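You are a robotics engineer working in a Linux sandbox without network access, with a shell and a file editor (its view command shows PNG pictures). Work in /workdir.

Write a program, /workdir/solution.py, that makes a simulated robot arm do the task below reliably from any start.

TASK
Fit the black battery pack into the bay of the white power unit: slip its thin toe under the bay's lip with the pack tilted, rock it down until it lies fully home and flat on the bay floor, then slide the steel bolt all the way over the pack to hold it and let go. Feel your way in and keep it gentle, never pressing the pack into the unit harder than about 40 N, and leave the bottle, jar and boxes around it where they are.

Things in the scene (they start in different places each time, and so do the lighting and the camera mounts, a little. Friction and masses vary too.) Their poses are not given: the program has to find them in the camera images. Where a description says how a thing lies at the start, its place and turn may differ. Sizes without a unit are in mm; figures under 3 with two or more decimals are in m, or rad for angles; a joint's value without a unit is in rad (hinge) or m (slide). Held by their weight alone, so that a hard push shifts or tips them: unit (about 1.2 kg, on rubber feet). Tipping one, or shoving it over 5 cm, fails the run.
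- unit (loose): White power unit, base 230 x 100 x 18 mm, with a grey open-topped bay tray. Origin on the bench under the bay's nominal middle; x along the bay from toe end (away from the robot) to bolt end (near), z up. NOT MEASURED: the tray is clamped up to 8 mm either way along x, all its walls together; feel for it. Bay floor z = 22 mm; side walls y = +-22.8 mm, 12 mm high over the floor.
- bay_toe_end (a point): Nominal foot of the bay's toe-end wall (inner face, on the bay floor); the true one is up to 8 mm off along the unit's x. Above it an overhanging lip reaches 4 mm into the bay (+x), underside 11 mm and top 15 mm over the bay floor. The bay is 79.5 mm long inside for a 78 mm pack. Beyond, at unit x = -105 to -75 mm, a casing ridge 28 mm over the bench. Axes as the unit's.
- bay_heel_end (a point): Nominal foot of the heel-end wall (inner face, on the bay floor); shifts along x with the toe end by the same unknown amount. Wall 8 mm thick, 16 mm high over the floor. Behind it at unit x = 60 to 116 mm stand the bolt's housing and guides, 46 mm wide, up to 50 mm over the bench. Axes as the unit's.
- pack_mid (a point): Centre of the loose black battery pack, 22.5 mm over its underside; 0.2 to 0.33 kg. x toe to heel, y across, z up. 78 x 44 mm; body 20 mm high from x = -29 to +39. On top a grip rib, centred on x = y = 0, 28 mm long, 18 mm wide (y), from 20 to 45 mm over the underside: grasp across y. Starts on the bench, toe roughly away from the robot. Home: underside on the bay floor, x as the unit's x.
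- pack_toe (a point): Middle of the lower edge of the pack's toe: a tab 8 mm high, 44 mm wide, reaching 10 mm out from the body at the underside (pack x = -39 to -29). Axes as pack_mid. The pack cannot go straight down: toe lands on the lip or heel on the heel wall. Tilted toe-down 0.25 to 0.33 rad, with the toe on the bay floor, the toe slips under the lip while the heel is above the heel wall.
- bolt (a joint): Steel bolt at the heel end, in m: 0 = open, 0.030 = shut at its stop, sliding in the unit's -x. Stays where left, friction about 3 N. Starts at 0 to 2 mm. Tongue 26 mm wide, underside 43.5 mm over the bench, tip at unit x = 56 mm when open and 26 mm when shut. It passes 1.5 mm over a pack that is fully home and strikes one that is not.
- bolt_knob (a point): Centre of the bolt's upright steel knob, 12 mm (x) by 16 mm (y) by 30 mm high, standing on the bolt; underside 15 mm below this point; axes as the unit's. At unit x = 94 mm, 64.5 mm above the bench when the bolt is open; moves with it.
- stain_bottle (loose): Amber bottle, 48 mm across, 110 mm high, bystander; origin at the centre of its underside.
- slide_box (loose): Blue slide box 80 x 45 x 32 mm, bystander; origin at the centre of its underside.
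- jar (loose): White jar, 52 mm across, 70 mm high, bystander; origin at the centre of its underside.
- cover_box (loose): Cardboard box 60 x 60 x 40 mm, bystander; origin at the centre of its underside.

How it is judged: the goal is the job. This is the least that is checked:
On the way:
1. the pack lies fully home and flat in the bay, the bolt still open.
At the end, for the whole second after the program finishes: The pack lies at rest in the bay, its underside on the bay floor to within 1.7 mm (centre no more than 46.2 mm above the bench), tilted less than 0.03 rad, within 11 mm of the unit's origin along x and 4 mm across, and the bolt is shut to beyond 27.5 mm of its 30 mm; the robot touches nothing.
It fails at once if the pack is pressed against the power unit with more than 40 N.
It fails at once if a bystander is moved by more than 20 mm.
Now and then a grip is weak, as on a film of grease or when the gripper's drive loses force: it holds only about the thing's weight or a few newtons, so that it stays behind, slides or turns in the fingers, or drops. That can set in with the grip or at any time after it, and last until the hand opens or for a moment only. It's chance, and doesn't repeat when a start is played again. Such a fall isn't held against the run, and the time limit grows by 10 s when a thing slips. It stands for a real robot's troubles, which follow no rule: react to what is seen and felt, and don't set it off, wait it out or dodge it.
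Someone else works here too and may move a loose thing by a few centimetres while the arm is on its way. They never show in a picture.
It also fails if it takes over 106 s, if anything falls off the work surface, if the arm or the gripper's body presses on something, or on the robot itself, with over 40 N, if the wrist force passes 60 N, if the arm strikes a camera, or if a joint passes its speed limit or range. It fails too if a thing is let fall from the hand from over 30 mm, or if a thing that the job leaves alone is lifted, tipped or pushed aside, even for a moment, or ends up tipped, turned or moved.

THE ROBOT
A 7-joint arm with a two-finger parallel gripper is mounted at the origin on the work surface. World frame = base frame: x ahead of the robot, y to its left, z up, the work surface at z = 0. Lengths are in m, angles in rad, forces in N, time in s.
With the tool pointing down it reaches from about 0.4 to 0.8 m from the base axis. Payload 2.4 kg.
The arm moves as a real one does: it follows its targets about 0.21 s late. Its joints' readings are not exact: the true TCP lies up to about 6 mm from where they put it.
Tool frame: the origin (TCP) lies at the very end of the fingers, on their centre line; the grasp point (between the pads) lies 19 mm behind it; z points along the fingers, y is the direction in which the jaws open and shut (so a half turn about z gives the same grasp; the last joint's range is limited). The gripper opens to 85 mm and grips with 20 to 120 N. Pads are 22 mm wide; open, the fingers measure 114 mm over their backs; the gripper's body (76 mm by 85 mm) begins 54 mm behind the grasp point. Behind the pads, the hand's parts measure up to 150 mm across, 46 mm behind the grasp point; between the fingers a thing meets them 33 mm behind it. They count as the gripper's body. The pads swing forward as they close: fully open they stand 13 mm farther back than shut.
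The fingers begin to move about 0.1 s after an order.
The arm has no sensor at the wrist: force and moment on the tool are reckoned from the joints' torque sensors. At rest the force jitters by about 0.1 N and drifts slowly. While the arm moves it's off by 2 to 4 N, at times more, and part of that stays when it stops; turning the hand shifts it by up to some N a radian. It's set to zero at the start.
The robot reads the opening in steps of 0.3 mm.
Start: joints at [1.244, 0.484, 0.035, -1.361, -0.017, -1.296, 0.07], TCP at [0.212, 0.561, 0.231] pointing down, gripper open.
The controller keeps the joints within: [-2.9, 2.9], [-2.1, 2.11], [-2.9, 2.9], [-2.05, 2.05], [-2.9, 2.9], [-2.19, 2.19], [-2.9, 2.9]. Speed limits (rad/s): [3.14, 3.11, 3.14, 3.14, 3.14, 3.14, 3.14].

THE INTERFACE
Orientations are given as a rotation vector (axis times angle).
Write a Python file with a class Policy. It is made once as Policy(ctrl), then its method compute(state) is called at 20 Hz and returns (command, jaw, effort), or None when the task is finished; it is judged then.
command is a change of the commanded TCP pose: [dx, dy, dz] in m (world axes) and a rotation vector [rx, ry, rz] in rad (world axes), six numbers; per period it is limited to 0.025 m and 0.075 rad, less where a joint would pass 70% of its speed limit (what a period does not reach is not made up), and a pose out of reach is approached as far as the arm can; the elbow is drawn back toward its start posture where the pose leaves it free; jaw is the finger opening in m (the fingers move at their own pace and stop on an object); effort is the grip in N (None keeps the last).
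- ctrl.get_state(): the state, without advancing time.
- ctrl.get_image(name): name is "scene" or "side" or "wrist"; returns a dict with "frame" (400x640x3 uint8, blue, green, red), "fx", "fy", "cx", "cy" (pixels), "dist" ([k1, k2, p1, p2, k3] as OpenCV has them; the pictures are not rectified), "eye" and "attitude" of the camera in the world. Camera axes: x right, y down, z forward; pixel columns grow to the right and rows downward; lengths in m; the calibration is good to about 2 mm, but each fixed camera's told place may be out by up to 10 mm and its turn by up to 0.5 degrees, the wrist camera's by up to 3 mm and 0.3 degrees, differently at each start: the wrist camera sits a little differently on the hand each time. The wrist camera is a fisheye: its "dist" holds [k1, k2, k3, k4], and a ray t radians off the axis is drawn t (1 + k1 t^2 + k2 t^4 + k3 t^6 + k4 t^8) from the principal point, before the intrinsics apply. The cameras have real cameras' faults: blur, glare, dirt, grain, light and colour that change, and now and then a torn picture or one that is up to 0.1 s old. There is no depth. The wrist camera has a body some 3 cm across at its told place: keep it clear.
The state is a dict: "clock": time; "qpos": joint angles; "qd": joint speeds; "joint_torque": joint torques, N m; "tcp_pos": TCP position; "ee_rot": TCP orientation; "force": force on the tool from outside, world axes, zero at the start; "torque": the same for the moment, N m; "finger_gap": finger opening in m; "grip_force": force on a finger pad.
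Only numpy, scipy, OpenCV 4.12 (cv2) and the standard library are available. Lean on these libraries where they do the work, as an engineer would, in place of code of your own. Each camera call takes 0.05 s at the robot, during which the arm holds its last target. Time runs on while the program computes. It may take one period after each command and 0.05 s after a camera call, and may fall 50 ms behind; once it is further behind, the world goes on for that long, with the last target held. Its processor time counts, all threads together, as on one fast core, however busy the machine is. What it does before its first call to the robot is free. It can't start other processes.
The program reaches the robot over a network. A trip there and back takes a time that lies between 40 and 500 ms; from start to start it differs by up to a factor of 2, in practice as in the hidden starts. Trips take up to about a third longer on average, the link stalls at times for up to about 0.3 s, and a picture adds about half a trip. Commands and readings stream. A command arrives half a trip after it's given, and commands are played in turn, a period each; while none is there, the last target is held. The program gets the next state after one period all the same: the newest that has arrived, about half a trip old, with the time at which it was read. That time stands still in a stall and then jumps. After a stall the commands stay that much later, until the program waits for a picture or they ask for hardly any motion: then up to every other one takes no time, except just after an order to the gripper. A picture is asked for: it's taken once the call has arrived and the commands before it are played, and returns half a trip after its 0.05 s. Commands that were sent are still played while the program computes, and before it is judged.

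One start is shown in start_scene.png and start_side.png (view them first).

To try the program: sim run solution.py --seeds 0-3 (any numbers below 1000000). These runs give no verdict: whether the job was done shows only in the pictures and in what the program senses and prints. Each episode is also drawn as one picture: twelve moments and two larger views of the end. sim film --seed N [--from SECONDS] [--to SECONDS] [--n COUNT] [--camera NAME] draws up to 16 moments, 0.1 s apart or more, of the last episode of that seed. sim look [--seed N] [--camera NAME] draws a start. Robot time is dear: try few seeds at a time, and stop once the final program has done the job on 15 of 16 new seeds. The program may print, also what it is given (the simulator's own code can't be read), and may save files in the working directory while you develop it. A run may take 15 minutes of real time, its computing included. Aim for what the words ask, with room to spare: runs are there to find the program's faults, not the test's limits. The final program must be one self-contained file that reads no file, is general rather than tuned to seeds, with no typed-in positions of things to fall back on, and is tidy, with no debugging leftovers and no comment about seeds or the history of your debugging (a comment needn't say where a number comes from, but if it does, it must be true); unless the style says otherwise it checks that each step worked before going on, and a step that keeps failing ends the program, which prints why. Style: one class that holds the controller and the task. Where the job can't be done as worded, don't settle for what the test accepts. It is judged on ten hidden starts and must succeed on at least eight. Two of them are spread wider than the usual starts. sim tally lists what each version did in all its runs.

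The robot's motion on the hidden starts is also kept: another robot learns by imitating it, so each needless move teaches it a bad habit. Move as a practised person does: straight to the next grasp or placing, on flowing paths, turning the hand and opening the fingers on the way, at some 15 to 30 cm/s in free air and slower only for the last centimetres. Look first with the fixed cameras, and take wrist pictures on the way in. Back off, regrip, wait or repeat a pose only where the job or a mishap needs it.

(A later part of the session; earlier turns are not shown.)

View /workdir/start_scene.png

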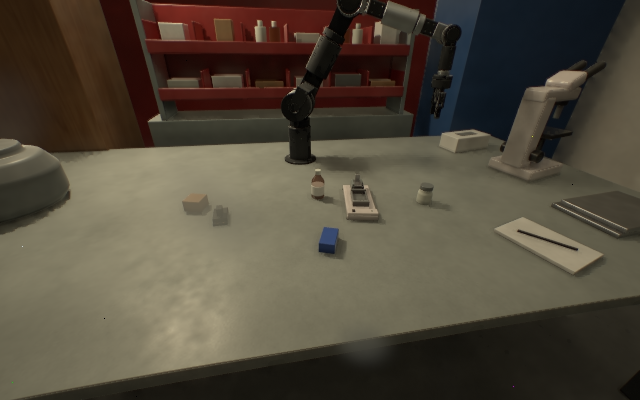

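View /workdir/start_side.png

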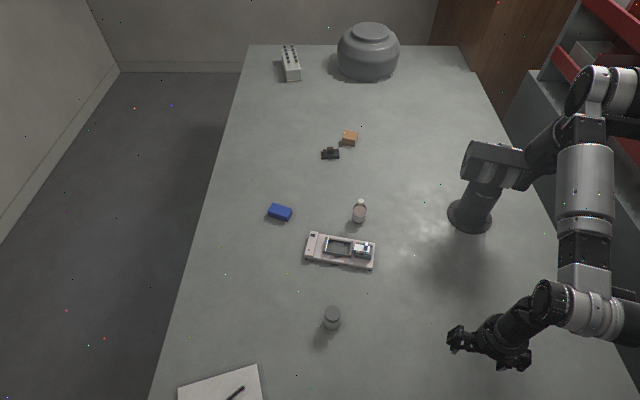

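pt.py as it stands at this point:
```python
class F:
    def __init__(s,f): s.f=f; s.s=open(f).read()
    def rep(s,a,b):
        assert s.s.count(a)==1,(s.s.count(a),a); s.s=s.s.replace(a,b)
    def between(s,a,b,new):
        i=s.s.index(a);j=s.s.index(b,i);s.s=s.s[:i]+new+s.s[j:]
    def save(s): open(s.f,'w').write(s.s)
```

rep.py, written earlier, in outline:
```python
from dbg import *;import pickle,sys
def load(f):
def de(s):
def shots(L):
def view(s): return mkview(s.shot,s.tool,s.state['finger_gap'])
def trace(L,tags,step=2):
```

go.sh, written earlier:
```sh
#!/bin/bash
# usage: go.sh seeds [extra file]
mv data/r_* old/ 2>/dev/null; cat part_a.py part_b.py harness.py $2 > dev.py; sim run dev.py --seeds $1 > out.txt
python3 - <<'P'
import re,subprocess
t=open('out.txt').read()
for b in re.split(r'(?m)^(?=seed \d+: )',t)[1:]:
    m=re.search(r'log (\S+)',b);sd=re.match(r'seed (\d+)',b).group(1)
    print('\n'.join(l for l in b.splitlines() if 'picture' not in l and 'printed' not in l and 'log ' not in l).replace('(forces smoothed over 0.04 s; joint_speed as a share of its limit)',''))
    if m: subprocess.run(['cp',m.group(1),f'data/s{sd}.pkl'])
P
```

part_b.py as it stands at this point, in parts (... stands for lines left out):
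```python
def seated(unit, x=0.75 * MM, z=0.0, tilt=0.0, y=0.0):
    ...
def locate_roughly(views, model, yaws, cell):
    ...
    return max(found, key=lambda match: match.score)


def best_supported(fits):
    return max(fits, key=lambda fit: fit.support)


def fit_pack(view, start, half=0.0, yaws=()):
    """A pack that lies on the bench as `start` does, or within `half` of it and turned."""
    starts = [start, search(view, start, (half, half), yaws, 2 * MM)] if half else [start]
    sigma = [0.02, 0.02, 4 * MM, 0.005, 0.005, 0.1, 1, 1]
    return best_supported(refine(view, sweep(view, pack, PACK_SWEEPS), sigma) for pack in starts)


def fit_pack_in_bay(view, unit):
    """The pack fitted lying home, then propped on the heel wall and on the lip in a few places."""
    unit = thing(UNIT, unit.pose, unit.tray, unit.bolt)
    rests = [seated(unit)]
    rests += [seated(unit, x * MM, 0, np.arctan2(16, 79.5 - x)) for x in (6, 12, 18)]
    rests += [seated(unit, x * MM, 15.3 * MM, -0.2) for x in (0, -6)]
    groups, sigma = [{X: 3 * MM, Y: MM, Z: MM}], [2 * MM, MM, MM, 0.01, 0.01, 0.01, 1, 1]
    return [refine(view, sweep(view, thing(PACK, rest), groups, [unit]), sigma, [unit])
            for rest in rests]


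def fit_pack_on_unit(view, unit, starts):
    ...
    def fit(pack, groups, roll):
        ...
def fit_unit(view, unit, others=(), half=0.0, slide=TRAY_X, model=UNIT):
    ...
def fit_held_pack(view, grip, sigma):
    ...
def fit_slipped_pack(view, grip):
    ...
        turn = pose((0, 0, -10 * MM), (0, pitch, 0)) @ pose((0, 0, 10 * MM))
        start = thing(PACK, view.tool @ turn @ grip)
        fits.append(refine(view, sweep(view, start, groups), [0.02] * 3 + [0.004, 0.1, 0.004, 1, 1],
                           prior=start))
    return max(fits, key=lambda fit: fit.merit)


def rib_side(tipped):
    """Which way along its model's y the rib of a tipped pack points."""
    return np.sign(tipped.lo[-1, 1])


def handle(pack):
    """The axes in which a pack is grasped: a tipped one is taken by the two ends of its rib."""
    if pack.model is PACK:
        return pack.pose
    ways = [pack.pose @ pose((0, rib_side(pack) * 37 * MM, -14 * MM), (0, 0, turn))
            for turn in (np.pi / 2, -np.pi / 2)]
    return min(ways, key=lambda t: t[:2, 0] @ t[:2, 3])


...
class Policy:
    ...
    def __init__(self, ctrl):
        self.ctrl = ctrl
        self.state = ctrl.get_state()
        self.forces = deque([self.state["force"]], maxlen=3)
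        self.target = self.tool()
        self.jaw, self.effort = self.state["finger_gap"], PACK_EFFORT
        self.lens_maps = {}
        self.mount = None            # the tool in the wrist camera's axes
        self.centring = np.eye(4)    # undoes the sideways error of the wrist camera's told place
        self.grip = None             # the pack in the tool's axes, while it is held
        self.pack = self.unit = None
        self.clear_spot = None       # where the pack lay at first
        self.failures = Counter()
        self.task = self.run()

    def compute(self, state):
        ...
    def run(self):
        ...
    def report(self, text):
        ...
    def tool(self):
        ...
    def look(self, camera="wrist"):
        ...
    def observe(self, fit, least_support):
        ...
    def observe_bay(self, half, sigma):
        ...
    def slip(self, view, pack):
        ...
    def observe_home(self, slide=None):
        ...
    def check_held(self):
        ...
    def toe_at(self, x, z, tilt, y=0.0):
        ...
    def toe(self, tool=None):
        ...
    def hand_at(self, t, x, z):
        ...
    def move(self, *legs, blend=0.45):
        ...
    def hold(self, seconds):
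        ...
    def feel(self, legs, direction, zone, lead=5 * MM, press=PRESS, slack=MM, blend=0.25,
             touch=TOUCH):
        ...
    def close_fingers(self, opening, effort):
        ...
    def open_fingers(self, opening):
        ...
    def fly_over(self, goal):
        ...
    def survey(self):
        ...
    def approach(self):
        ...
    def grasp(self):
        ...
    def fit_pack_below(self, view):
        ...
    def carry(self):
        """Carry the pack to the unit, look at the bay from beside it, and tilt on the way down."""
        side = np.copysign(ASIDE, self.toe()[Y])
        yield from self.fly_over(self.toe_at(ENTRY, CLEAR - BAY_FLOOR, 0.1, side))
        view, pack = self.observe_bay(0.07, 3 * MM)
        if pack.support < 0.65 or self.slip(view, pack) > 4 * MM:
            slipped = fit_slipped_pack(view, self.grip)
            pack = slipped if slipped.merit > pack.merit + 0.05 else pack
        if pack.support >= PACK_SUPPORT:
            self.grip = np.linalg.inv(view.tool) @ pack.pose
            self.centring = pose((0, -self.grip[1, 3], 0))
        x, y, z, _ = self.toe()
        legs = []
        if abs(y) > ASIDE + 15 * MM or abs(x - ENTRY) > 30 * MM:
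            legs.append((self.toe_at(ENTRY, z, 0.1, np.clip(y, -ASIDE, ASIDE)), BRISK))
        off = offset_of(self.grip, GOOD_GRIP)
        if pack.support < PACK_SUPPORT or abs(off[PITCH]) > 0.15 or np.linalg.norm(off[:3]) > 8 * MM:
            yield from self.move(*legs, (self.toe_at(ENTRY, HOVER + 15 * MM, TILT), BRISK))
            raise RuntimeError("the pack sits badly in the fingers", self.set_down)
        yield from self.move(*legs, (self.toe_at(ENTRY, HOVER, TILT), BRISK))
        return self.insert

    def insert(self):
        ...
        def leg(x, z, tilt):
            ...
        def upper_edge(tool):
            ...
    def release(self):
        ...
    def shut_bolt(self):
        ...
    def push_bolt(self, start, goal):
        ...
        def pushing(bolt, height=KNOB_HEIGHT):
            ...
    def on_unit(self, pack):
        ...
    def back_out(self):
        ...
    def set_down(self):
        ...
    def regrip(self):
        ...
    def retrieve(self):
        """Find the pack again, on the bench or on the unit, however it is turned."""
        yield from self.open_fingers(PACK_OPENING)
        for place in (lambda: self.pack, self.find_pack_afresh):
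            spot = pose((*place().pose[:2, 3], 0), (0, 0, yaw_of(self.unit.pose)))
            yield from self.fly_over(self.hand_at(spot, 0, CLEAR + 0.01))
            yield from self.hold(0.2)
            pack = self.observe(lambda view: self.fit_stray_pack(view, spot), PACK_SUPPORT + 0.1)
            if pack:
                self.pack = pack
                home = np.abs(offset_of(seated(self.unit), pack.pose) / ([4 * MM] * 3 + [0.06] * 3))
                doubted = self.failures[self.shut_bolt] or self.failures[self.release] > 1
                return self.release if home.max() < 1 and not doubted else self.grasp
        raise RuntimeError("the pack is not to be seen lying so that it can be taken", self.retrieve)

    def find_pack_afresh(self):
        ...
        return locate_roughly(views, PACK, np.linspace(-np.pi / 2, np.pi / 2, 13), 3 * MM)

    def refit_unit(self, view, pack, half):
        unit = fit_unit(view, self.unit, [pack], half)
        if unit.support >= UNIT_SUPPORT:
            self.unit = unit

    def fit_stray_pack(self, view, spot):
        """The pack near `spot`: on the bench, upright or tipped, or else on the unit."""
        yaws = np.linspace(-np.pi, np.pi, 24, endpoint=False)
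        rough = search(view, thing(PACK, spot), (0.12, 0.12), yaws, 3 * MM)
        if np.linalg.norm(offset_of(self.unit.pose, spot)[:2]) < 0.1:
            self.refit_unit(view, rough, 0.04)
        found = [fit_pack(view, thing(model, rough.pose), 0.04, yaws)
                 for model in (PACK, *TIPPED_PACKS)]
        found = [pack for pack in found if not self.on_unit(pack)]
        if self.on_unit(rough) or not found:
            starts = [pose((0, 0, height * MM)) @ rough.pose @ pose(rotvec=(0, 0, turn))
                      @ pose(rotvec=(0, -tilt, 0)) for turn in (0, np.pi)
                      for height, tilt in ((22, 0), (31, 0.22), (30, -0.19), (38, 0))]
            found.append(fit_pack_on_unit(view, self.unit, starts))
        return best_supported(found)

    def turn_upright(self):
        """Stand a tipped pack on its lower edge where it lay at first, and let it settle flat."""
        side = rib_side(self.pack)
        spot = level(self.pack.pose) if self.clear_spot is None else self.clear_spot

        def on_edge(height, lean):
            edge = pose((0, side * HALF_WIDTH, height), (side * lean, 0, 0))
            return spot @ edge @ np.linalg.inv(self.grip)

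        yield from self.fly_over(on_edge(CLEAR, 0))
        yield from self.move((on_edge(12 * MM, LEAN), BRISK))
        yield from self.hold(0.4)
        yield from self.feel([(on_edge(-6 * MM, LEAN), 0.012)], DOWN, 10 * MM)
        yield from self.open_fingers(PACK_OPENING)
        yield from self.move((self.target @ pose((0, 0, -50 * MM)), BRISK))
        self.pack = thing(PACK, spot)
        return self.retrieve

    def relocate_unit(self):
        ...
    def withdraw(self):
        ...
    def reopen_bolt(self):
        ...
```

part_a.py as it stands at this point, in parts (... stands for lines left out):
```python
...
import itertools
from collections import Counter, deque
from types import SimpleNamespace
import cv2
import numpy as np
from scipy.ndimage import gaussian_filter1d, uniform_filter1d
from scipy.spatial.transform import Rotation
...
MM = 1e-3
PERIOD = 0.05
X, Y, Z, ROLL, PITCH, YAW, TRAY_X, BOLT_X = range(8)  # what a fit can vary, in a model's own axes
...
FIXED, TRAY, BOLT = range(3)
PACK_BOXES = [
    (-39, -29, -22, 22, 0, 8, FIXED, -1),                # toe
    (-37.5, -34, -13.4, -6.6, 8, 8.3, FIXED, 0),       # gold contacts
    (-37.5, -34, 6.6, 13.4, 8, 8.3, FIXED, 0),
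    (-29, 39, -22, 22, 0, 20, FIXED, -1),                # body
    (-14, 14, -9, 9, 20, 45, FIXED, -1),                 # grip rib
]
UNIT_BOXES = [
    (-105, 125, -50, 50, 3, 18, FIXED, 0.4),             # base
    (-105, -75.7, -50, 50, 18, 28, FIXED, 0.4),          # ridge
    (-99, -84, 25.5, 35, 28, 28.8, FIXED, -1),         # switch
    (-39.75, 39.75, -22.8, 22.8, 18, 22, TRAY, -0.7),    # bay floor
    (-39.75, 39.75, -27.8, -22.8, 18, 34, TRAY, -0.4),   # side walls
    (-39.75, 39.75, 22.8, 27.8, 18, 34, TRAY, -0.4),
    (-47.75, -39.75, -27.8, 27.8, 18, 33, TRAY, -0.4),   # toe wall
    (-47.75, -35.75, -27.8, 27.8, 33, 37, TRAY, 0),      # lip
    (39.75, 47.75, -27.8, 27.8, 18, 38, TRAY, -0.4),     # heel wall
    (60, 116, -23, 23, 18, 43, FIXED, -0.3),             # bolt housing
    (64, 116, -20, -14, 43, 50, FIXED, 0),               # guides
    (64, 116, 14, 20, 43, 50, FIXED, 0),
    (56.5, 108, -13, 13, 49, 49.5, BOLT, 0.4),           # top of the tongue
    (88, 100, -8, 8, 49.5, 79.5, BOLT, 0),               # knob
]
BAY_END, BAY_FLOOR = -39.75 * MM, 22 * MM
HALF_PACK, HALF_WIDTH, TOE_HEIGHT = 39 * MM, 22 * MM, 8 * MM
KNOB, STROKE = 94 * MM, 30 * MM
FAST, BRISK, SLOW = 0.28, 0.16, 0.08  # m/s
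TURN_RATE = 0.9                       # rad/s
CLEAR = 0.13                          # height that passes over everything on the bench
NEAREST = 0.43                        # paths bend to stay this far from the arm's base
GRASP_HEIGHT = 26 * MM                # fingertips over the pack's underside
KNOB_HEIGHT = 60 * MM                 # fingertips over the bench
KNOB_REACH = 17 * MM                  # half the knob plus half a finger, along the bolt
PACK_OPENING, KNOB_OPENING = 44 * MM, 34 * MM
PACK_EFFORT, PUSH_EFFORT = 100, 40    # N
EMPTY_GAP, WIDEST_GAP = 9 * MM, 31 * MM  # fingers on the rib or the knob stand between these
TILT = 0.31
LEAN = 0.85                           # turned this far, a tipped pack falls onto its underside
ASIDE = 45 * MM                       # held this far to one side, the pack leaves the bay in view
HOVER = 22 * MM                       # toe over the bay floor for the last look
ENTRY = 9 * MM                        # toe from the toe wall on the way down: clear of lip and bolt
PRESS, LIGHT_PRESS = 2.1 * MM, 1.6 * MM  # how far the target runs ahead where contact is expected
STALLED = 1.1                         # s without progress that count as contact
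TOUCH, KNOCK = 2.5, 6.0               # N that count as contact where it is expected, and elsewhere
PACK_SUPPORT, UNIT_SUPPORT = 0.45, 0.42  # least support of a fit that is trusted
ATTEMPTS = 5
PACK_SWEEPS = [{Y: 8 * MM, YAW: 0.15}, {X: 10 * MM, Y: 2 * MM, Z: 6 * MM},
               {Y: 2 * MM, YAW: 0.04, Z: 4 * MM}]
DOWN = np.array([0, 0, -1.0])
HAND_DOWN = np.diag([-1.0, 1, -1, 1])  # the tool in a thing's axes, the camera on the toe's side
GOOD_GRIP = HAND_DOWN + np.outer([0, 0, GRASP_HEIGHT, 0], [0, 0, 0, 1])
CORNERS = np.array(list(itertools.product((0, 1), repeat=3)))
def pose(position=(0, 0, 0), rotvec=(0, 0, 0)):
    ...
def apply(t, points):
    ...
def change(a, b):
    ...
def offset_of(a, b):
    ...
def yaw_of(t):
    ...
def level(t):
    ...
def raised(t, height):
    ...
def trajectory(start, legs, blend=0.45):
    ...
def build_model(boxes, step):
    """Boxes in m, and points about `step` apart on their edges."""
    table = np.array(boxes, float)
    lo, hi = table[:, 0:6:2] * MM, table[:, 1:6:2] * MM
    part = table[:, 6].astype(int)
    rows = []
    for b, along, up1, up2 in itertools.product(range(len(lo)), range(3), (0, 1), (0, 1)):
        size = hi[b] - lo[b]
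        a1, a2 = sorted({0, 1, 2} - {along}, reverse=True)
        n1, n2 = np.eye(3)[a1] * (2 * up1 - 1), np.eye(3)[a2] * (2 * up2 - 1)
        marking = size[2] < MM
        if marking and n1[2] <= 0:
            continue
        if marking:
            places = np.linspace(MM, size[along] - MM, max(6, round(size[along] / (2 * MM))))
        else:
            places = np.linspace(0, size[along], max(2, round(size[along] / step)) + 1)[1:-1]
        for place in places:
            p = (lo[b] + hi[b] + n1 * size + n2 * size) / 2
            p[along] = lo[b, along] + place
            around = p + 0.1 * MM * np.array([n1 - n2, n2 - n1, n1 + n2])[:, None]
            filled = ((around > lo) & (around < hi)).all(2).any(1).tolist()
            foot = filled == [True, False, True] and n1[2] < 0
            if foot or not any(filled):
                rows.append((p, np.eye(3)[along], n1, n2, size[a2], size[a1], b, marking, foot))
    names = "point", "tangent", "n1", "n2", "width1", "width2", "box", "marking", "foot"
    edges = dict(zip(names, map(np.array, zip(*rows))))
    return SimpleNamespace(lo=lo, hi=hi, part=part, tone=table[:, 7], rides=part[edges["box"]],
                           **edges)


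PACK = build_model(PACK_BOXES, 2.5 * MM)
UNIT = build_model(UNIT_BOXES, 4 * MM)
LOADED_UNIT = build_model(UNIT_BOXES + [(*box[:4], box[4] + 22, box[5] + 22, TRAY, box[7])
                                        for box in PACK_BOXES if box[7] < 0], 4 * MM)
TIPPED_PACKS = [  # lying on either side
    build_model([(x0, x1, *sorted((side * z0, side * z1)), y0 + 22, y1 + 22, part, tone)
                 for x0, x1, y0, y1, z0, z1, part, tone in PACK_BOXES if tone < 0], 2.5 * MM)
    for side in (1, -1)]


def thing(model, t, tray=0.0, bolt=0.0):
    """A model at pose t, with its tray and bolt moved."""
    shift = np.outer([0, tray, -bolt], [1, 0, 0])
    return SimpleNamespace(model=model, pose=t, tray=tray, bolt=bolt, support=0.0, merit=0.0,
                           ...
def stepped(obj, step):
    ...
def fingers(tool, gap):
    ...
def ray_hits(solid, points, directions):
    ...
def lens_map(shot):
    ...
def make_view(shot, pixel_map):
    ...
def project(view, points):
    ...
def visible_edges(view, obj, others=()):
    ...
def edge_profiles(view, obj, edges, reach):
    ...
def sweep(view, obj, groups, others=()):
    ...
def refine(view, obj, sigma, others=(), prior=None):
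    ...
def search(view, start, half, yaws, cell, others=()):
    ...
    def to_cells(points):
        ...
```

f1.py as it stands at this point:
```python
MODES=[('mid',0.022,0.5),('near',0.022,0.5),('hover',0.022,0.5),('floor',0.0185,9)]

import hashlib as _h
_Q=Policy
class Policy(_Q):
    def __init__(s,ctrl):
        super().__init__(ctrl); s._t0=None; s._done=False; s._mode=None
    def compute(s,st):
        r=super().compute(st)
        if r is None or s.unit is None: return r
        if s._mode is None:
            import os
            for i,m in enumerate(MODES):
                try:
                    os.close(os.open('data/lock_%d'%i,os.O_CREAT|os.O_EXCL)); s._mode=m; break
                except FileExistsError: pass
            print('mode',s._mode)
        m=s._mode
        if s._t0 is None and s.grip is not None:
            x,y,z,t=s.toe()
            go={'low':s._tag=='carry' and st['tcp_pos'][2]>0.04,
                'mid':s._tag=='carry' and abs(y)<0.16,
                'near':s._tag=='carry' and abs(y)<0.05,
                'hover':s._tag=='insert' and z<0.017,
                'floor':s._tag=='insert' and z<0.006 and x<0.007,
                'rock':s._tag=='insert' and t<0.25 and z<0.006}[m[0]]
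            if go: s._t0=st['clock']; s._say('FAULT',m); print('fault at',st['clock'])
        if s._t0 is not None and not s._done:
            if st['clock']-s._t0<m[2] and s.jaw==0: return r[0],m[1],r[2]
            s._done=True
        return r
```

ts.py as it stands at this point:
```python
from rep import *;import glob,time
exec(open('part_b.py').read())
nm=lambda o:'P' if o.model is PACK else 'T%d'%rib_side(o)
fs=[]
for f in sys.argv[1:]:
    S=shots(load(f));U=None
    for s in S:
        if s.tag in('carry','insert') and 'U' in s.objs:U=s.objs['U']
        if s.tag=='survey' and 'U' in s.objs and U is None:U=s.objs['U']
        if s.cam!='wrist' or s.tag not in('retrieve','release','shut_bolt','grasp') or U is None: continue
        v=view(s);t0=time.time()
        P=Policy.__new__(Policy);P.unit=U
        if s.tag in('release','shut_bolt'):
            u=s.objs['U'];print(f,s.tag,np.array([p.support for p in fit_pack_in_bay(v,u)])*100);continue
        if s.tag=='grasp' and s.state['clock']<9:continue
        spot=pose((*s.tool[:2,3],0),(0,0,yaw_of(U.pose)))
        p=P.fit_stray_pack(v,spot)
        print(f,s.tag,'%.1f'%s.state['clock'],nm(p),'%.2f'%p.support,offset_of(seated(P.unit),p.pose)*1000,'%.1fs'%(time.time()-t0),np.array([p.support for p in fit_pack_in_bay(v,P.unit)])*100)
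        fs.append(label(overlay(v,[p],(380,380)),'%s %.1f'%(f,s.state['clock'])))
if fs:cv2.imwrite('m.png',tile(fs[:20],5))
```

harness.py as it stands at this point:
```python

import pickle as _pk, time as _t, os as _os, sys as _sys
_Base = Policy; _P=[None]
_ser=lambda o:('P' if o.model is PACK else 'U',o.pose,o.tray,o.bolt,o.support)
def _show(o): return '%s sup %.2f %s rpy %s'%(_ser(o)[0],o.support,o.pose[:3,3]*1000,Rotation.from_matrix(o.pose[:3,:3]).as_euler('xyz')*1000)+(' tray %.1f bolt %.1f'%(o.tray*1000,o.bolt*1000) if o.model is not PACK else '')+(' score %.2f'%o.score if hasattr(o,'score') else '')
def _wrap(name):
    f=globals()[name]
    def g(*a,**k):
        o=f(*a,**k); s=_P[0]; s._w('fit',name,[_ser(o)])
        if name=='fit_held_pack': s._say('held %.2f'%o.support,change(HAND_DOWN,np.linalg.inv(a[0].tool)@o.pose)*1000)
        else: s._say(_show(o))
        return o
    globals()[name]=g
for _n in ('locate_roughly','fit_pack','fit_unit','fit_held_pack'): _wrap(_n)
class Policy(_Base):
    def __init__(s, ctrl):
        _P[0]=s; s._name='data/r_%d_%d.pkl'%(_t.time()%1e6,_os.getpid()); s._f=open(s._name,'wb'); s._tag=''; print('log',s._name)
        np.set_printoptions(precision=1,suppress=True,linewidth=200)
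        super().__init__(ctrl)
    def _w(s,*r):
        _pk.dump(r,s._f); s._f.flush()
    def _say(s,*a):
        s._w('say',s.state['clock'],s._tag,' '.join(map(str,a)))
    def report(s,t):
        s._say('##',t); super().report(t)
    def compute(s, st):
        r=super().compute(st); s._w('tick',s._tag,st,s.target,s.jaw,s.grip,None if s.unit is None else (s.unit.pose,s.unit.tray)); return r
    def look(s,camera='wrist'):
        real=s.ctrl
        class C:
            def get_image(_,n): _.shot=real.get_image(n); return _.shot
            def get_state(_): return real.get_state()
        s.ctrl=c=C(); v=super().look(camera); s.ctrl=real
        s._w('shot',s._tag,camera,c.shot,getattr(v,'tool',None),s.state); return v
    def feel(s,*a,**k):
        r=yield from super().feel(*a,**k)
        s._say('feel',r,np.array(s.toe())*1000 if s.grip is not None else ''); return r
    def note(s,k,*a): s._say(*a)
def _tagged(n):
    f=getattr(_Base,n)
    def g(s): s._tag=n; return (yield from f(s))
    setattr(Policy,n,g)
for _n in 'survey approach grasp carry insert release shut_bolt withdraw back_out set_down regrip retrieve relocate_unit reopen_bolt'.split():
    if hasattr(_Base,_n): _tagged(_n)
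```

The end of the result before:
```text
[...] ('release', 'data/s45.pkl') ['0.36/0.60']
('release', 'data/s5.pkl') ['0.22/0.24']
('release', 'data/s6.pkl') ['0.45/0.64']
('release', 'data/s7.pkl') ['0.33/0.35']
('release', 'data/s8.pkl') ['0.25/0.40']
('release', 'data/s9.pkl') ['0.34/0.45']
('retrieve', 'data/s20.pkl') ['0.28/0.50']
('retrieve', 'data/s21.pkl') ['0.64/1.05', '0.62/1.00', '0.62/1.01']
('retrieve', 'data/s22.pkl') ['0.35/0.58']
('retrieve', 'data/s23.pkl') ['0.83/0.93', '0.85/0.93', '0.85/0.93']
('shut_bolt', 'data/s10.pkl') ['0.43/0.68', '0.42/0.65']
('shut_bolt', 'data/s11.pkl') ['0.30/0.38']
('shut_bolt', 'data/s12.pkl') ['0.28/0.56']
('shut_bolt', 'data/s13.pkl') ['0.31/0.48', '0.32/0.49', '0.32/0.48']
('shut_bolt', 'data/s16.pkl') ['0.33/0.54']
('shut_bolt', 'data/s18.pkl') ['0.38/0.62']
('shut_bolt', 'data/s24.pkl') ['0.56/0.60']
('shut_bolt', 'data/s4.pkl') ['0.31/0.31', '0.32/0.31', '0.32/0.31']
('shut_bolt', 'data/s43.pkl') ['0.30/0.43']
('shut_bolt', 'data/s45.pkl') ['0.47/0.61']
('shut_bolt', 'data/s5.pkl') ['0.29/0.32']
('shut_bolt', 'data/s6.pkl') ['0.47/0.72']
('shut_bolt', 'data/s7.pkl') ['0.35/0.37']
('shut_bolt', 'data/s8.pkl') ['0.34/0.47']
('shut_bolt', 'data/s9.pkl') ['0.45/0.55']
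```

```bash
cd /workdir && cat > p13.py <<'E'
from pt import F
b=F('part_b.py')
b.between("def fit_pack(","def fit_pack_in_bay",'''def fit_pack(view, start, half, yaws):
    """A pack that lies on the bench as `start` does, or within `half` of it and turned."""
    lean = 0.005 if start.model is PACK else 0.03
    sigma = [0.02, 0.02, 4 * MM, lean, lean, 0.1, 1, 1]
    starts = start, search(view, start, (half, half), yaws, 2 * MM)
    return best_supported(refine(view, sweep(view, pack, PACK_SWEEPS), sigma) for pack in starts)


''')
b.rep('''def rib_side(''','''def shade(view, unit, pack_pose):
    """Brightness where a pack at this pose has its top, as a share of that of the unit's base."""
    def brightness(t, xs, ys, z):
        pixels = project(view, apply(t, np.array(list(itertools.product(xs, ys, [z]))) * MM))
        values = cv2.remap(np.nan_to_num(view.gray), np.float32([pixels]), None, cv2.INTER_LINEAR)
        return np.median(values) + 1

    return (brightness(pack_pose, range(-24, 12, 7), range(-17, 18, 7), 20)
            / brightness(unit.pose, range(-70, 1, 14), (-44, -40, 40, 44), 18))


def rib_side(''')
b.rep("rib_side(pack) * 37 * MM, -14 * MM)","rib_side(pack) * 36 * MM, -7 * MM)")
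b.rep('''        self.clear_spot = None       # where the pack lay at first
''','''        self.clear_spot = None       # where the pack lay at first
        self.empty_shade = 0.6       # of the empty bay, whose edges alone can pass for a pack's
''')
b.rep('''        if pack.support < 0.65 or self.slip''','''        self.empty_shade = shade(view, self.unit, seated(self.unit))
        if pack.support < 0.65 or self.slip''')
b.between("    def fit_stray_pack(","    def turn_upright",'''    def fit_stray_pack(self, view, spot):
        """The pack near `spot`: on the bench, upright or tipped either way, or on the unit."""
        yaws, found = np.linspace(-np.pi, np.pi, 24, endpoint=False), [thing(PACK, spot)]
        if np.linalg.norm(offset_of(self.unit.pose, spot)[:2]) < 0.15:
            rough = search(view, thing(PACK, pose((0, 0, 20 * MM)) @ level(self.unit.pose)),
                           (0.1, 0.05), yaws, 3 * MM)
            self.refit_unit(view, rough, 0.04)
            starts = [rough.pose @ pose((0, 0, rise * MM), (0, 0, turn)) @ pose(rotvec=(0, -tilt, 0))
                      for turn in (0, np.pi) for rise, tilt in ((0, 0), (11, 0.2), (10, -0.2), (18, 0))]
            pack = fit_pack_on_unit(view, self.unit, starts)
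            if self.on_unit(pack) and shade(view, self.unit, pack.pose) < 0.85 * self.empty_shade:
                found.append(pack)
        starts = [thing(PACK, spot)]
        for model, roll in itertools.product(TIPPED_PACKS, (0, RIB_DOWN)):
            edge = np.array([0, rib_side(model) * 20 * MM, 0])
            rolled = pose(edge, (-rib_side(model) * roll, 0, 0)) @ pose(-edge)
            starts.append(thing(model, spot @ rolled))
        for start in starts:
            rough = search(view, start, (0.15, 0.15), yaws, 3 * MM, [self.unit])
            pack = fit_pack(view, rough, 0.01, (-0.13, 0, 0.13))
            if not self.on_unit(pack):
                found.append(pack)
        return best_supported(found)

''')
b.rep('''def rib_side(tipped):
    """Which way along its model's y the rib of a tipped pack points."""''','''def rib_side(tipped):
    """Which way along y the rib of a tipped pack, or of its model, points."""''')
b.save()
a=F('part_a.py')
a.rep("TILT = 0.31\n","TILT = 0.31\nRIB_DOWN = np.arctan2(13, 25)         # how much further a tipped pack can roll, onto its rib\n")
a.save()
E
python3 p13.py; sed -i 's/P.unit=U$/P.unit=U;P.empty_shade=ES/; s/^        if s.tag==.survey. and/        if s.tag=="carry" and "U" in s.objs: ES=shade(view(s),s.objs["U"],seated(s.objs["U"]))\n&/; s/^fs=\[\]/fs=[];ES=.6/' ts.py;  python3 ts.py data/f20.pkl data/f22.pkl data/f23.pkl data/f21.pkl data/s9.pkl | cut -c1-100
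```

View /workdir/m.png

```text
data/f20.pkl retrieve 23.9 P 0.63 [   4.8    0.5   10.2   -0.2 -213.1    3.1] 1.6s [28.9 63.  61.9 2
data/f20.pkl grasp 25.8 P 0.67 [   3.9    0.3   10.6    8.6 -214.2   -0.7] 1.5s [18.  67.1 61.8 31. 
data/f22.pkl retrieve 19.2 P 0.88 [-0.7  0.2  2.3 -2.7  0.2 -4.1] 1.1s [87.6 59.  59.1 52.4 42.4 47.
data/f22.pkl grasp 21.1 P 0.62 [-0.6 -0.3  1.7 -0.3  1.9 -0.4] 1.0s [61.6 35.7 36.6 36.8 35.1 36.8]
data/f23.pkl retrieve 13.1 T1 0.80 [  16.3   96.4   -7.5 -491.6   83.9 -110.2] 1.0s [54.4 41.8 32.9 
data/f23.pkl retrieve 13.6 T1 0.86 [  18.6   96.1   -6.2 -499.    65.7 -112.2] 1.0s [52.9 44.6 31.5 
data/f23.pkl retrieve 15.8 T1 0.88 [  20.5   98.9  -16.3 -471.1   37.6 -138.7] 1.0s [45.6 23.4 25.1 
data/f23.pkl retrieve 16.3 T1 0.87 [  20.3   99.6  -15.2 -472.7   50.7 -137.2] 1.0s [44.9 25.3 26.5 
data/f23.pkl retrieve 17.7 T1 0.87 [  19.3   96.4   -7.1 -503.6   62.9 -112.8] 1.0s [61.2 39.3 31.1 
data/f23.pkl retrieve 18.2 T1 0.85 [  18.7   96.2   -6.8 -502.2   62.2 -113.4] 1.0s [49.4 41.2 31.5 
data/f23.pkl retrieve 20.4 T1 0.88 [  19.8   99.4  -15.3 -469.9   50.  -137.2] 1.2s [40.  23.7 25.6 
data/f23.pkl retrieve 20.9 T1 0.87 [  20.1  100.   -14.7 -472.2   50.6 -136. ] 1.5s [44.2 25.8 27.2 
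data/f23.pkl retrieve 22.4 T1 0.87 [  19.2   96.5   -7.2 -502.9   62.5 -113.1] 1.0s [59.4 37.6 30.2 
data/f23.pkl retrieve 22.9 T1 0.85 [  18.7   96.2   -6.6 -501.    61.7 -113.5] 1.3s [49.4 38.4 29.7 
data/f23.pkl retrieve 25.1 T1 0.89 [  19.8   99.5  -15.3 -469.8   50.2 -137.1] 1.1s [42.  21.  27.4 
data/f23.pkl retrieve 25.5 T1 0.88 [  20.2  100.   -14.7 -472.7   50.6 -136.4] 1.1s [43.5 25.8 27.2 
data/f23.pkl retrieve 26.9 T1 0.87 [  19.2   96.3   -6.6 -501.8   62.8 -113.3] 1.0s [61.2 38.4 30.2 
data/f23.pkl retrieve 27.4 T1 0.85 [  18.7   96.1   -6.7 -501.    61.6 -113.4] 1.0s [50.  42.4 32.4 
data/f23.pkl retrieve 29.4 T1 0.88 [  20.1   99.8  -15.1 -470.7   37.5 -136.9] 1.0s [44.4 22.6 24.  
data/f23.pkl retrieve 29.9 T1 0.87 [  20.2   99.9  -14.8 -472.5   50.8 -136.3] 1.0s [48.3 26.3 26.8 
data/f21.pkl retrieve 13.4 T1 0.66 [  32.4  147.6  -23.4  -23.1  -20.8 2606.8] 1.5s [69.  53.5 36.8 
data/f21.pkl retrieve 14.5 T-1 0.93 [  31.   147.7  -21.8   23.9   -1.6 -521.5] 1.5s [71.1 51.4 30.4
data/f21.pkl retrieve 18.5 T-1 0.89 [  31.   147.3  -23.4    8.7    4.1 -520.4] 1.4s [39.1 18.1 24.3
data/f21.pkl retrieve 19.0 T-1 0.87 [  30.9  147.3  -23.     8.3    2.6 -521.1] 1.2s [39.1 18.3 24.1
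data/f21.pkl retrieve 21.9 T1 0.67 [  40.1  147.8  -23.2  -21.3  -22.9 2607.2] 1.5s [40.8 51.1 42.3 
data/f21.pkl retrieve 22.9 T-1 0.95 [  31.1  147.7  -21.8   24.6   -2.5 -521.7] 1.5s [69.7 52.8 29.3
data/f21.pkl retrieve 25.3 T1 0.63 [  31.5  147.1  -22.2  -20.   -22.7 2608. ] 1.1s [55.  40.9 19.7 
data/f21.pkl retrieve 26.3 T-1 0.91 [  31.2  147.6  -22.3   18.5   -1.1 -521.9] 1.1s [58.7 38.7 36.4
data/f21.pkl retrieve 28.0 T-1 0.95 [  31.4  147.8  -22.    21.7   -2.  -523.5] 1.3s [71.8 51.4 28.1
data/f21.pkl retrieve 29.1 T-1 0.93 [  31.1  147.8  -22.1   22.8   -0.7 -521.5] 0.9s [69.7 52.8 28.3
data/f21.pkl retrieve 31.4 T1 0.65 [  31.3  147.2  -22.1  -18.5  -24.  2608.6] 1.2s [55.  38.6 20.2 
data/f21.pkl retrieve 32.3 T-1 0.92 [  31.2  147.6  -22.3   18.1   -0.7 -521.9] 1.4s [58.7 37.3 33.9
data/f21.pkl retrieve 33.8 T-1 0.95 [  31.3  147.8  -22.1   21.6   -2.2 -522.6] 1.4s [71.1 52.1 29.7
data/f21.pkl retrieve 34.7 T-1 0.92 [  30.9  147.8  -22.    23.2   -2.4 -522.1] 1.0s [67.6 52.8 36.3
data/f21.pkl retrieve 37.3 T-1 0.70 [  30.7  147.6  -20.7    4.7   11.4 -532. ] 1.1s [38.6 25.9 23.8
data/f21.pkl retrieve 37.7 T-1 0.75 [  31.1  147.4  -21.1    5.2   12.1 -529.9] 1.2s [37.9 25.6 26.8
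data/s9.pkl retrieve 9.1 P 0.95 [-192.9 -426.   -22.5   -0.7    3.   194.9] 0.8s [0. 0. 0. 0. 0. 0.]
data/s9.pkl grasp 10.6 P 0.78 [-192.5 -426.   -22.7   -1.2    1.   193.7] 0.9s [0. 0. 0. 0. 0. 0.]
data/s9.pkl release [73.4 38.1 31.2 33.5 31.6 29.6]
data/s9.pkl shut_bolt [69.1 53.4 36.2 41.1 49.1 50.2]
```

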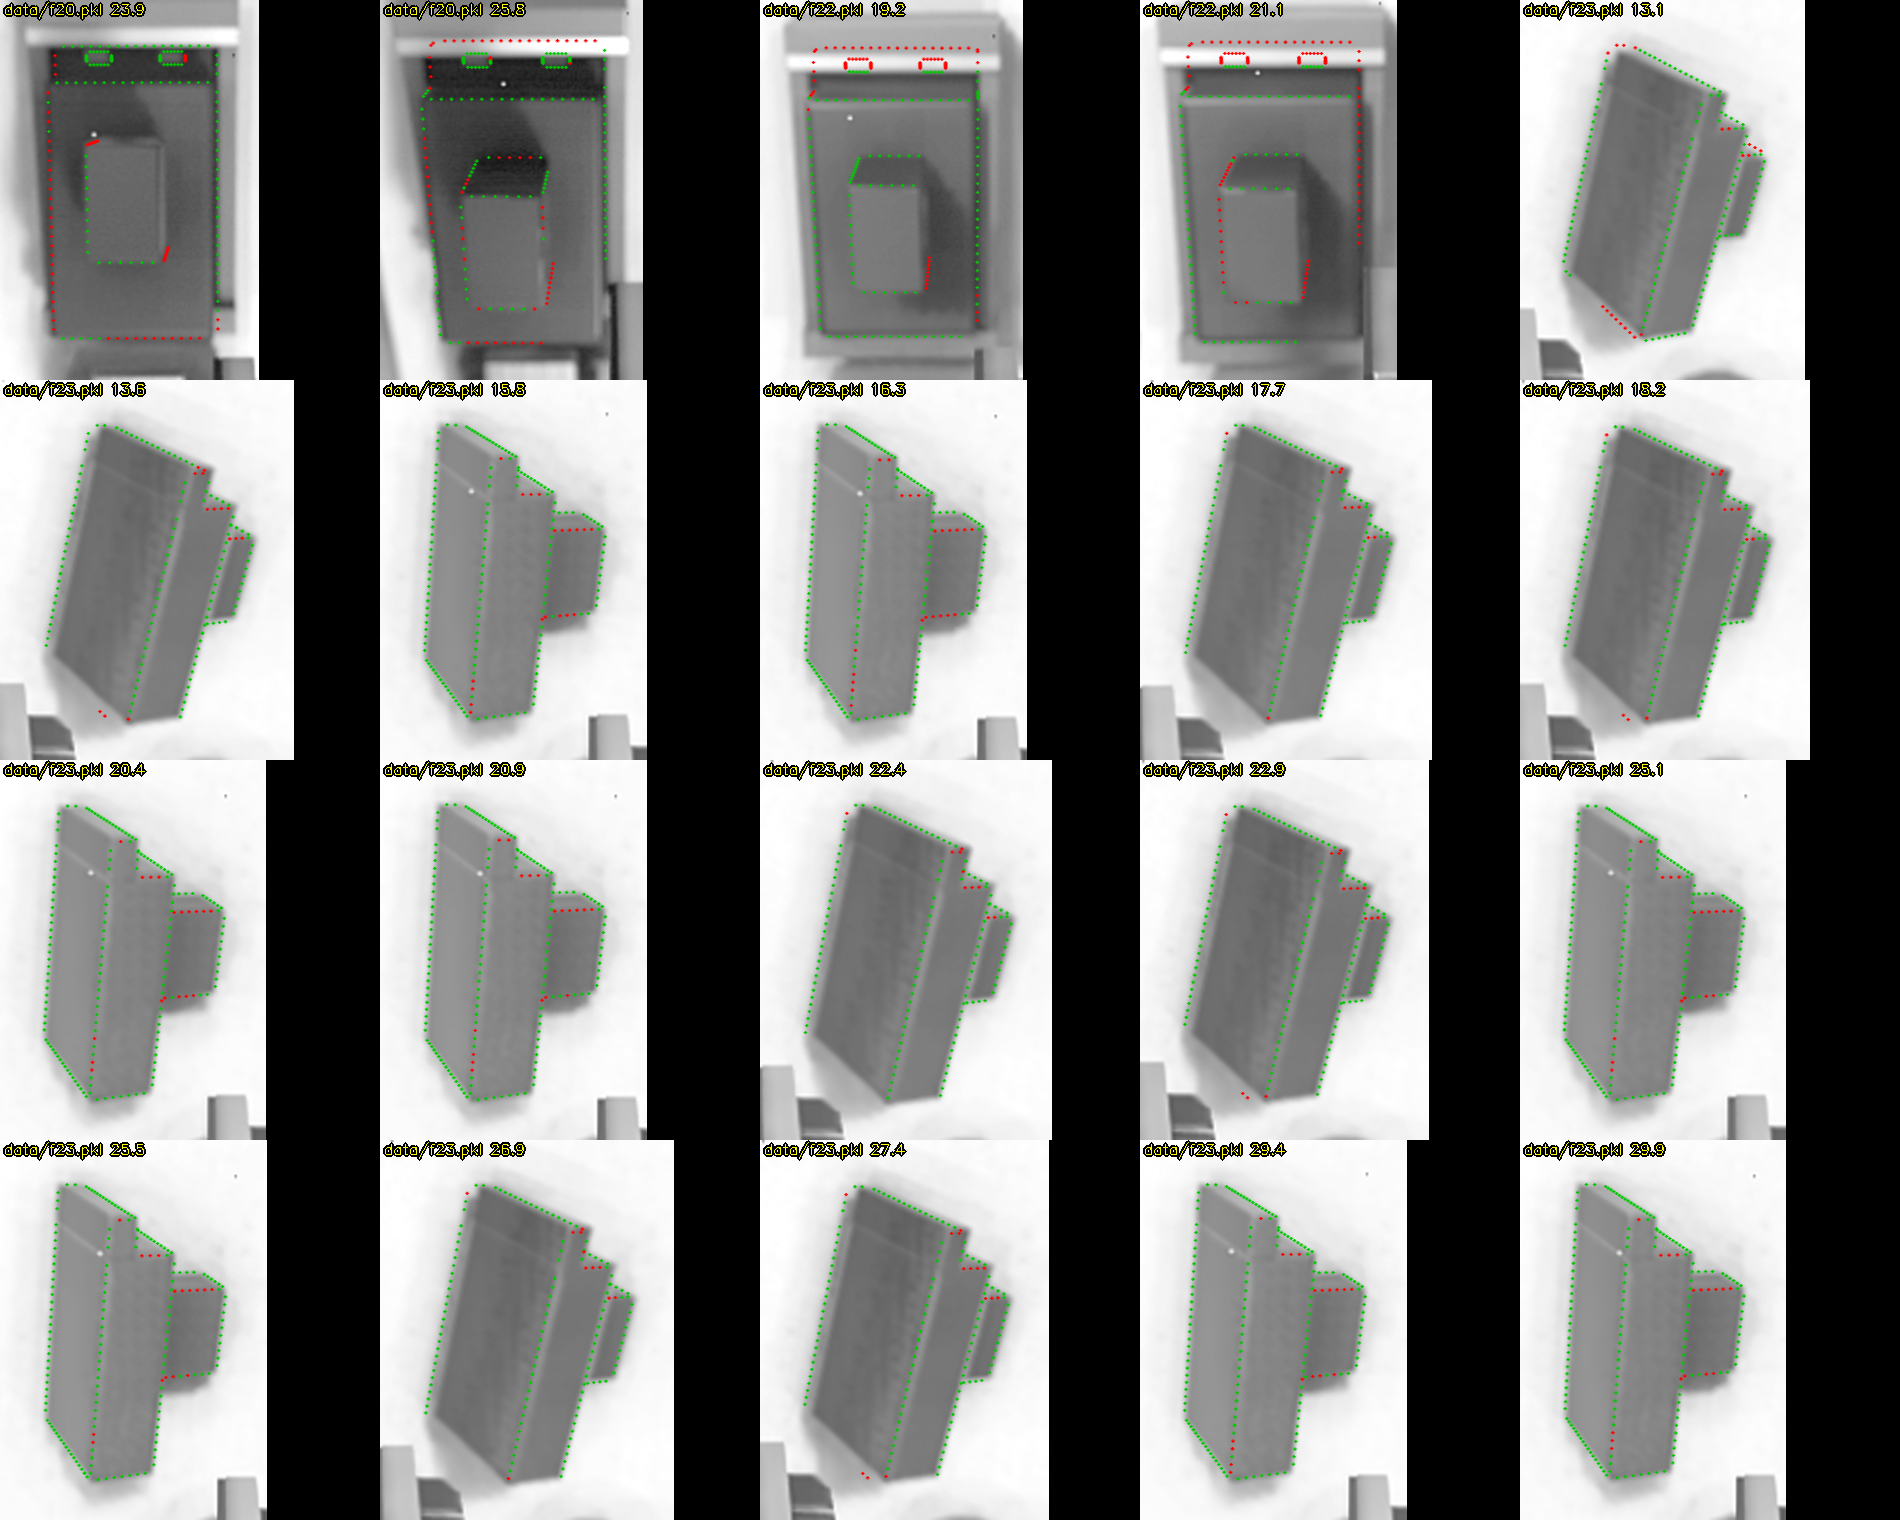

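```bash
cd /workdir && cat > p14.py <<'E'
from pt import F
b=F('part_b.py')
b.between("def fit_pack(","def fit_pack_in_bay",'''def fit_pack(view, start, half, yaws):
    """A pack that lies on the bench as `start` does, or within `half` of it and turned."""
    groups, rise = PACK_SWEEPS, 4 * MM
    if start.model is not PACK:  # the outline of a tipped pack tells little of its height
        groups, rise = [{X: 3 * MM, Y: 2 * MM, YAW: 0.08}], MM
    sigma = [0.02, 0.02, rise, 0.005, 0.005, 0.1, 1, 1]
    starts = start, search(view, start, (half, half), yaws, 2 * MM)
    return best_supported(refine(view, sweep(view, pack, groups), sigma) for pack in starts)


''')
b.rep('''            rough = search(view, start, (0.15, 0.15), yaws, 3 * MM, [self.unit])
            pack = fit_pack(view, rough, 0.01, (-0.13, 0, 0.13))
            if not self.on_unit(pack):
                found.append(pack)
        return best_supported(found)
''','''            rough = search(view, start, (0.15, 0.15), yaws, 3 * MM, [self.unit])
            end_for_end = thing(MIRRORED(rough.model), rough.pose @ pose(rotvec=(0, 0, np.pi)))
            fits = [fit_pack(view, pack, 0.015, (-0.13, 0, 0.13)) for pack in (rough, end_for_end)]
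            found += [pack for pack in fits if not self.on_unit(pack)]
        return best_supported(found)
'''.replace("MIRRORED(rough.model)","mirrored"))
b.rep('''        starts = [thing(PACK, spot)]
        for model, roll in itertools.product(TIPPED_PACKS, (0, RIB_DOWN)):
            edge = np.array([0, rib_side(model) * 20 * MM, 0])
            rolled = pose(edge, (-rib_side(model) * roll, 0, 0)) @ pose(-edge)
            starts.append(thing(model, spot @ rolled))
        for start in starts:
''','''        starts = [(thing(PACK, spot), PACK)]
        for side, roll in itertools.product((1, -1), (0, RIB_DOWN)):
            edge = np.array([0, side * 20 * MM, 0])
            rolled = spot @ pose(edge, (-side * roll, 0, 0)) @ pose(-edge)
            starts.append((thing(TIPPED_PACK[side], rolled), TIPPED_PACK[-side]))
        for start, mirrored in starts:
''')
b.rep('''    """Which way along y the rib of a tipped pack, or of its model, points."""''','''    """Which way along its y the rib of a tipped pack points."""''')
b.rep("spot = pose((*place().pose[:2, 3], 0), (0, 0, yaw_of(self.unit.pose)))","spot = level(self.unit.pose)\n            spot[:2, 3] = place().pose[:2, 3]")
b.save()
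a=F('part_a.py')
a.rep('''TIPPED_PACKS = [  # lying on either side
    build_model([(x0, x1, *sorted((side * z0, side * z1)), y0 + 22, y1 + 22, part, tone)
                 for x0, x1, y0, y1, z0, z1, part, tone in PACK_BOXES if tone < 0], 2.5 * MM)
    for side in (1, -1)]''','''TIPPED_PACK = {  # lying on its side, with the rib toward +y or -y
    side: build_model([(x0, x1, *sorted((side * z0, side * z1)), y0 + 22, y1 + 22, part, tone)
                       for x0, x1, y0, y1, z0, z1, part, tone in PACK_BOXES if tone < 0], 2.5 * MM)
    for side in (1, -1)}''')
a.save()
E
python3 p14.py; sed -i 's/spot=pose((\*s.tool\[:2,3\],0)/spot=pose((*s.tool[:2,3],U.pose[2,3])/' ts.py; python3 ts.py data/f23.pkl data/f21.pkl data/s9.pkl | cut -c1-90 | awk 'NR%2'
python3 - <<'E'
from rep import *
for sd in (10,16,43):
    q=np.array([r[2]['qpos'] for r in load(f'data/s{sd}.pkl') if r[0]=='tick']);print(q[-1],q[:,6].min(),q[:,6].max())
E
sed -i "s/^for _n in 'survey/for _n in 'turn_upright survey/; s/'fit_unit','fit_held_pack'/'fit_unit','fit_held_pack','fit_slipped_pack','fit_pack_on_unit'/; s/if name=='fit_held_pack'/if name in('fit_held_pack','fit_slipped_pack')/; s/'held %.2f'%o.support/name[4:-5]+' %.2f %.2f'%(o.support,o.merit)/; s/'P' if o.model is PACK else 'U'/'U' if len(o.lo)>6 else 'P'/" harness.py
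rm -f data/lock_*; (echo "MODES=[('mid',0.022,0.5),('near',0.022,0.5),('hover',0.022,0.5),('floor',0.0185,9)]"; cat fault.py) > f1.py; ./go.sh 25-28 f1.py
```

```text
data/f23.pkl retrieve 13.1 T1 0.72 [  19.4   97.8  -12.9 -482.1   31.3 -124.4] 1.5s [54.4 
data/f23.pkl retrieve 15.8 T1 0.89 [  20.4   99.   -15.1 -475.8   30.8 -136.5] 1.7s [45.6 
data/f23.pkl retrieve 17.7 T1 0.73 [  21.5   98.3  -13.6 -480.6   40.  -106.8] 1.7s [61.2 
data/f23.pkl retrieve 20.4 T1 0.89 [  20.    99.4  -14.6 -475.6   30.1 -135.1] 1.5s [40.  
data/f23.pkl retrieve 22.4 T1 0.73 [  21.3   98.3  -13.5 -481.    39.4 -108.3] 1.1s [59.4 
data/f23.pkl retrieve 25.1 T1 0.90 [  20.    99.4  -14.6 -475.6   30.1 -135. ] 1.1s [42.  
data/f23.pkl retrieve 26.9 T1 0.69 [  21.2   98.   -12.7 -481.5   39.6 -108.6] 1.3s [61.2 
data/f23.pkl retrieve 29.4 T1 0.89 [  20.    99.9  -14.  -475.7   30.4 -134.9] 1.3s [44.4 
data/f21.pkl retrieve 13.4 T-1 0.92 [  31.6  147.8  -24.1    2.8   -0.1 -523.7] 1.1s [69. 
data/f21.pkl retrieve 18.5 T-1 0.87 [  31.3  147.4  -24.6    1.     0.7 -522.8] 1.1s [39.1
data/f21.pkl retrieve 21.9 T-1 0.92 [  39.1  147.9  -23.7    3.1   -0.1 -523.7] 1.2s [40.8
data/f21.pkl retrieve 25.3 T1 0.48 [  19.7  127.8  -15.3 -473.8  114.4 -537.6] 1.1s [55.  
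data/f21.pkl retrieve 28.0 T-1 0.93 [  31.8  147.9  -23.6    2.8    0.  -525.6] 1.1s [71.8
data/f21.pkl retrieve 31.4 T-1 0.91 [  31.2  147.7  -24.     2.6   -0.1 -525.3] 1.4s [55. 
data/f21.pkl retrieve 33.8 T-1 0.93 [  31.7  147.9  -23.7    2.8    0.  -524.7] 1.3s [71.1
data/f21.pkl retrieve 37.3 T-1 0.65 [  31.6  146.8  -23.3   -0.4    1.1 -534.8] 1.4s [38.6
data/s9.pkl retrieve 9.1 P 0.95 [-192.9 -426.   -22.5   -0.7    3.   194.9] 0.9s [0. 0. 0.
data/s9.pkl release [73.4 38.1 31.2 33.5 31.6 29.6]
[ 0.4  0.5 -0.1 -1.7  0.  -0.9  0.5] -0.621633238337066 0.6202035015548556
[-0.1  0.7  0.  -1.4 -0.  -1.1  0. ] -0.40194568507732814 0.07010545634554688
[ 0.2  0.6 -0.  -1.6  0.  -1.  -0. ] -0.2063839163541873 0.09674909782907581
seed 25: ran (29.42 s, 1.47 s of it while the program computed)
  peaks : {'wrist_N': 11.53, 'joint_speed': 0.23}
    mode ('floor', 0.0185, 9)
    fault at 15.6417
     17.7 s  setback: the pack gives way in the fingers
     27.9 s  the pack is home and the bolt is shut
seed 26: ran (56.1 s, 19.77 s of it while the program computed)
  peaks : {'wrist_N': 23.09, 'joint_speed': 0.34}
    mode ('hover', 0.022, 0.5)
    fault at 13.35
     14.2 s  setback: the toe came down on the bay's rim
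     17.1 s  setback: the pack sits badly in the fingers
     27.7 s  setback: the pack is not to be seen lying so that it can be taken
     34.6 s  setback: the pack is not to be seen lying so that it can be taken
     40.9 s  setback: the pack is not to be seen lying so that it can be taken
     47.4 s  setback: the pack is not to be seen lying so that it can be taken
     53.7 s  giving up: the pack is not to be seen lying so that it can be taken
seed 27: ran (63.24 s, 6.1 s of it while the program computed)
  peaks : {'wrist_N': 14.23, 'joint_speed': 0.67}; upsets: ['pack was moved 32 mm at 2.6 s']
    mode ('near', 0.022, 0.5)
    fault at 9.5917
     10.4 s  setback: the pack has left the fingers
     32.5 s  setback: the pack sits badly in the fingers
     42.7 s  setback: the pack sits badly in the fingers
     52.2 s  setback: the pack sits badly in the fingers
     61.8 s  giving up: the pack sits badly in the fingers
seed 28: ran (71.44 s, 5.25 s of it while the program computed)
  peaks : {'wrist_N': 21.94, 'joint_speed': 0.61}
    mode ('mid', 0.022, 0.5)
      8.5 s  setback: the pack has left the fingers
    fault at 16.025
     17.5 s  setback: the pack has left the fingers
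     42.2 s  setback: the pack has left the fingers
     61.2 s  setback: the pack does not lie home
     70.0 s  the pack is home and the bolt is shut
4 run
```

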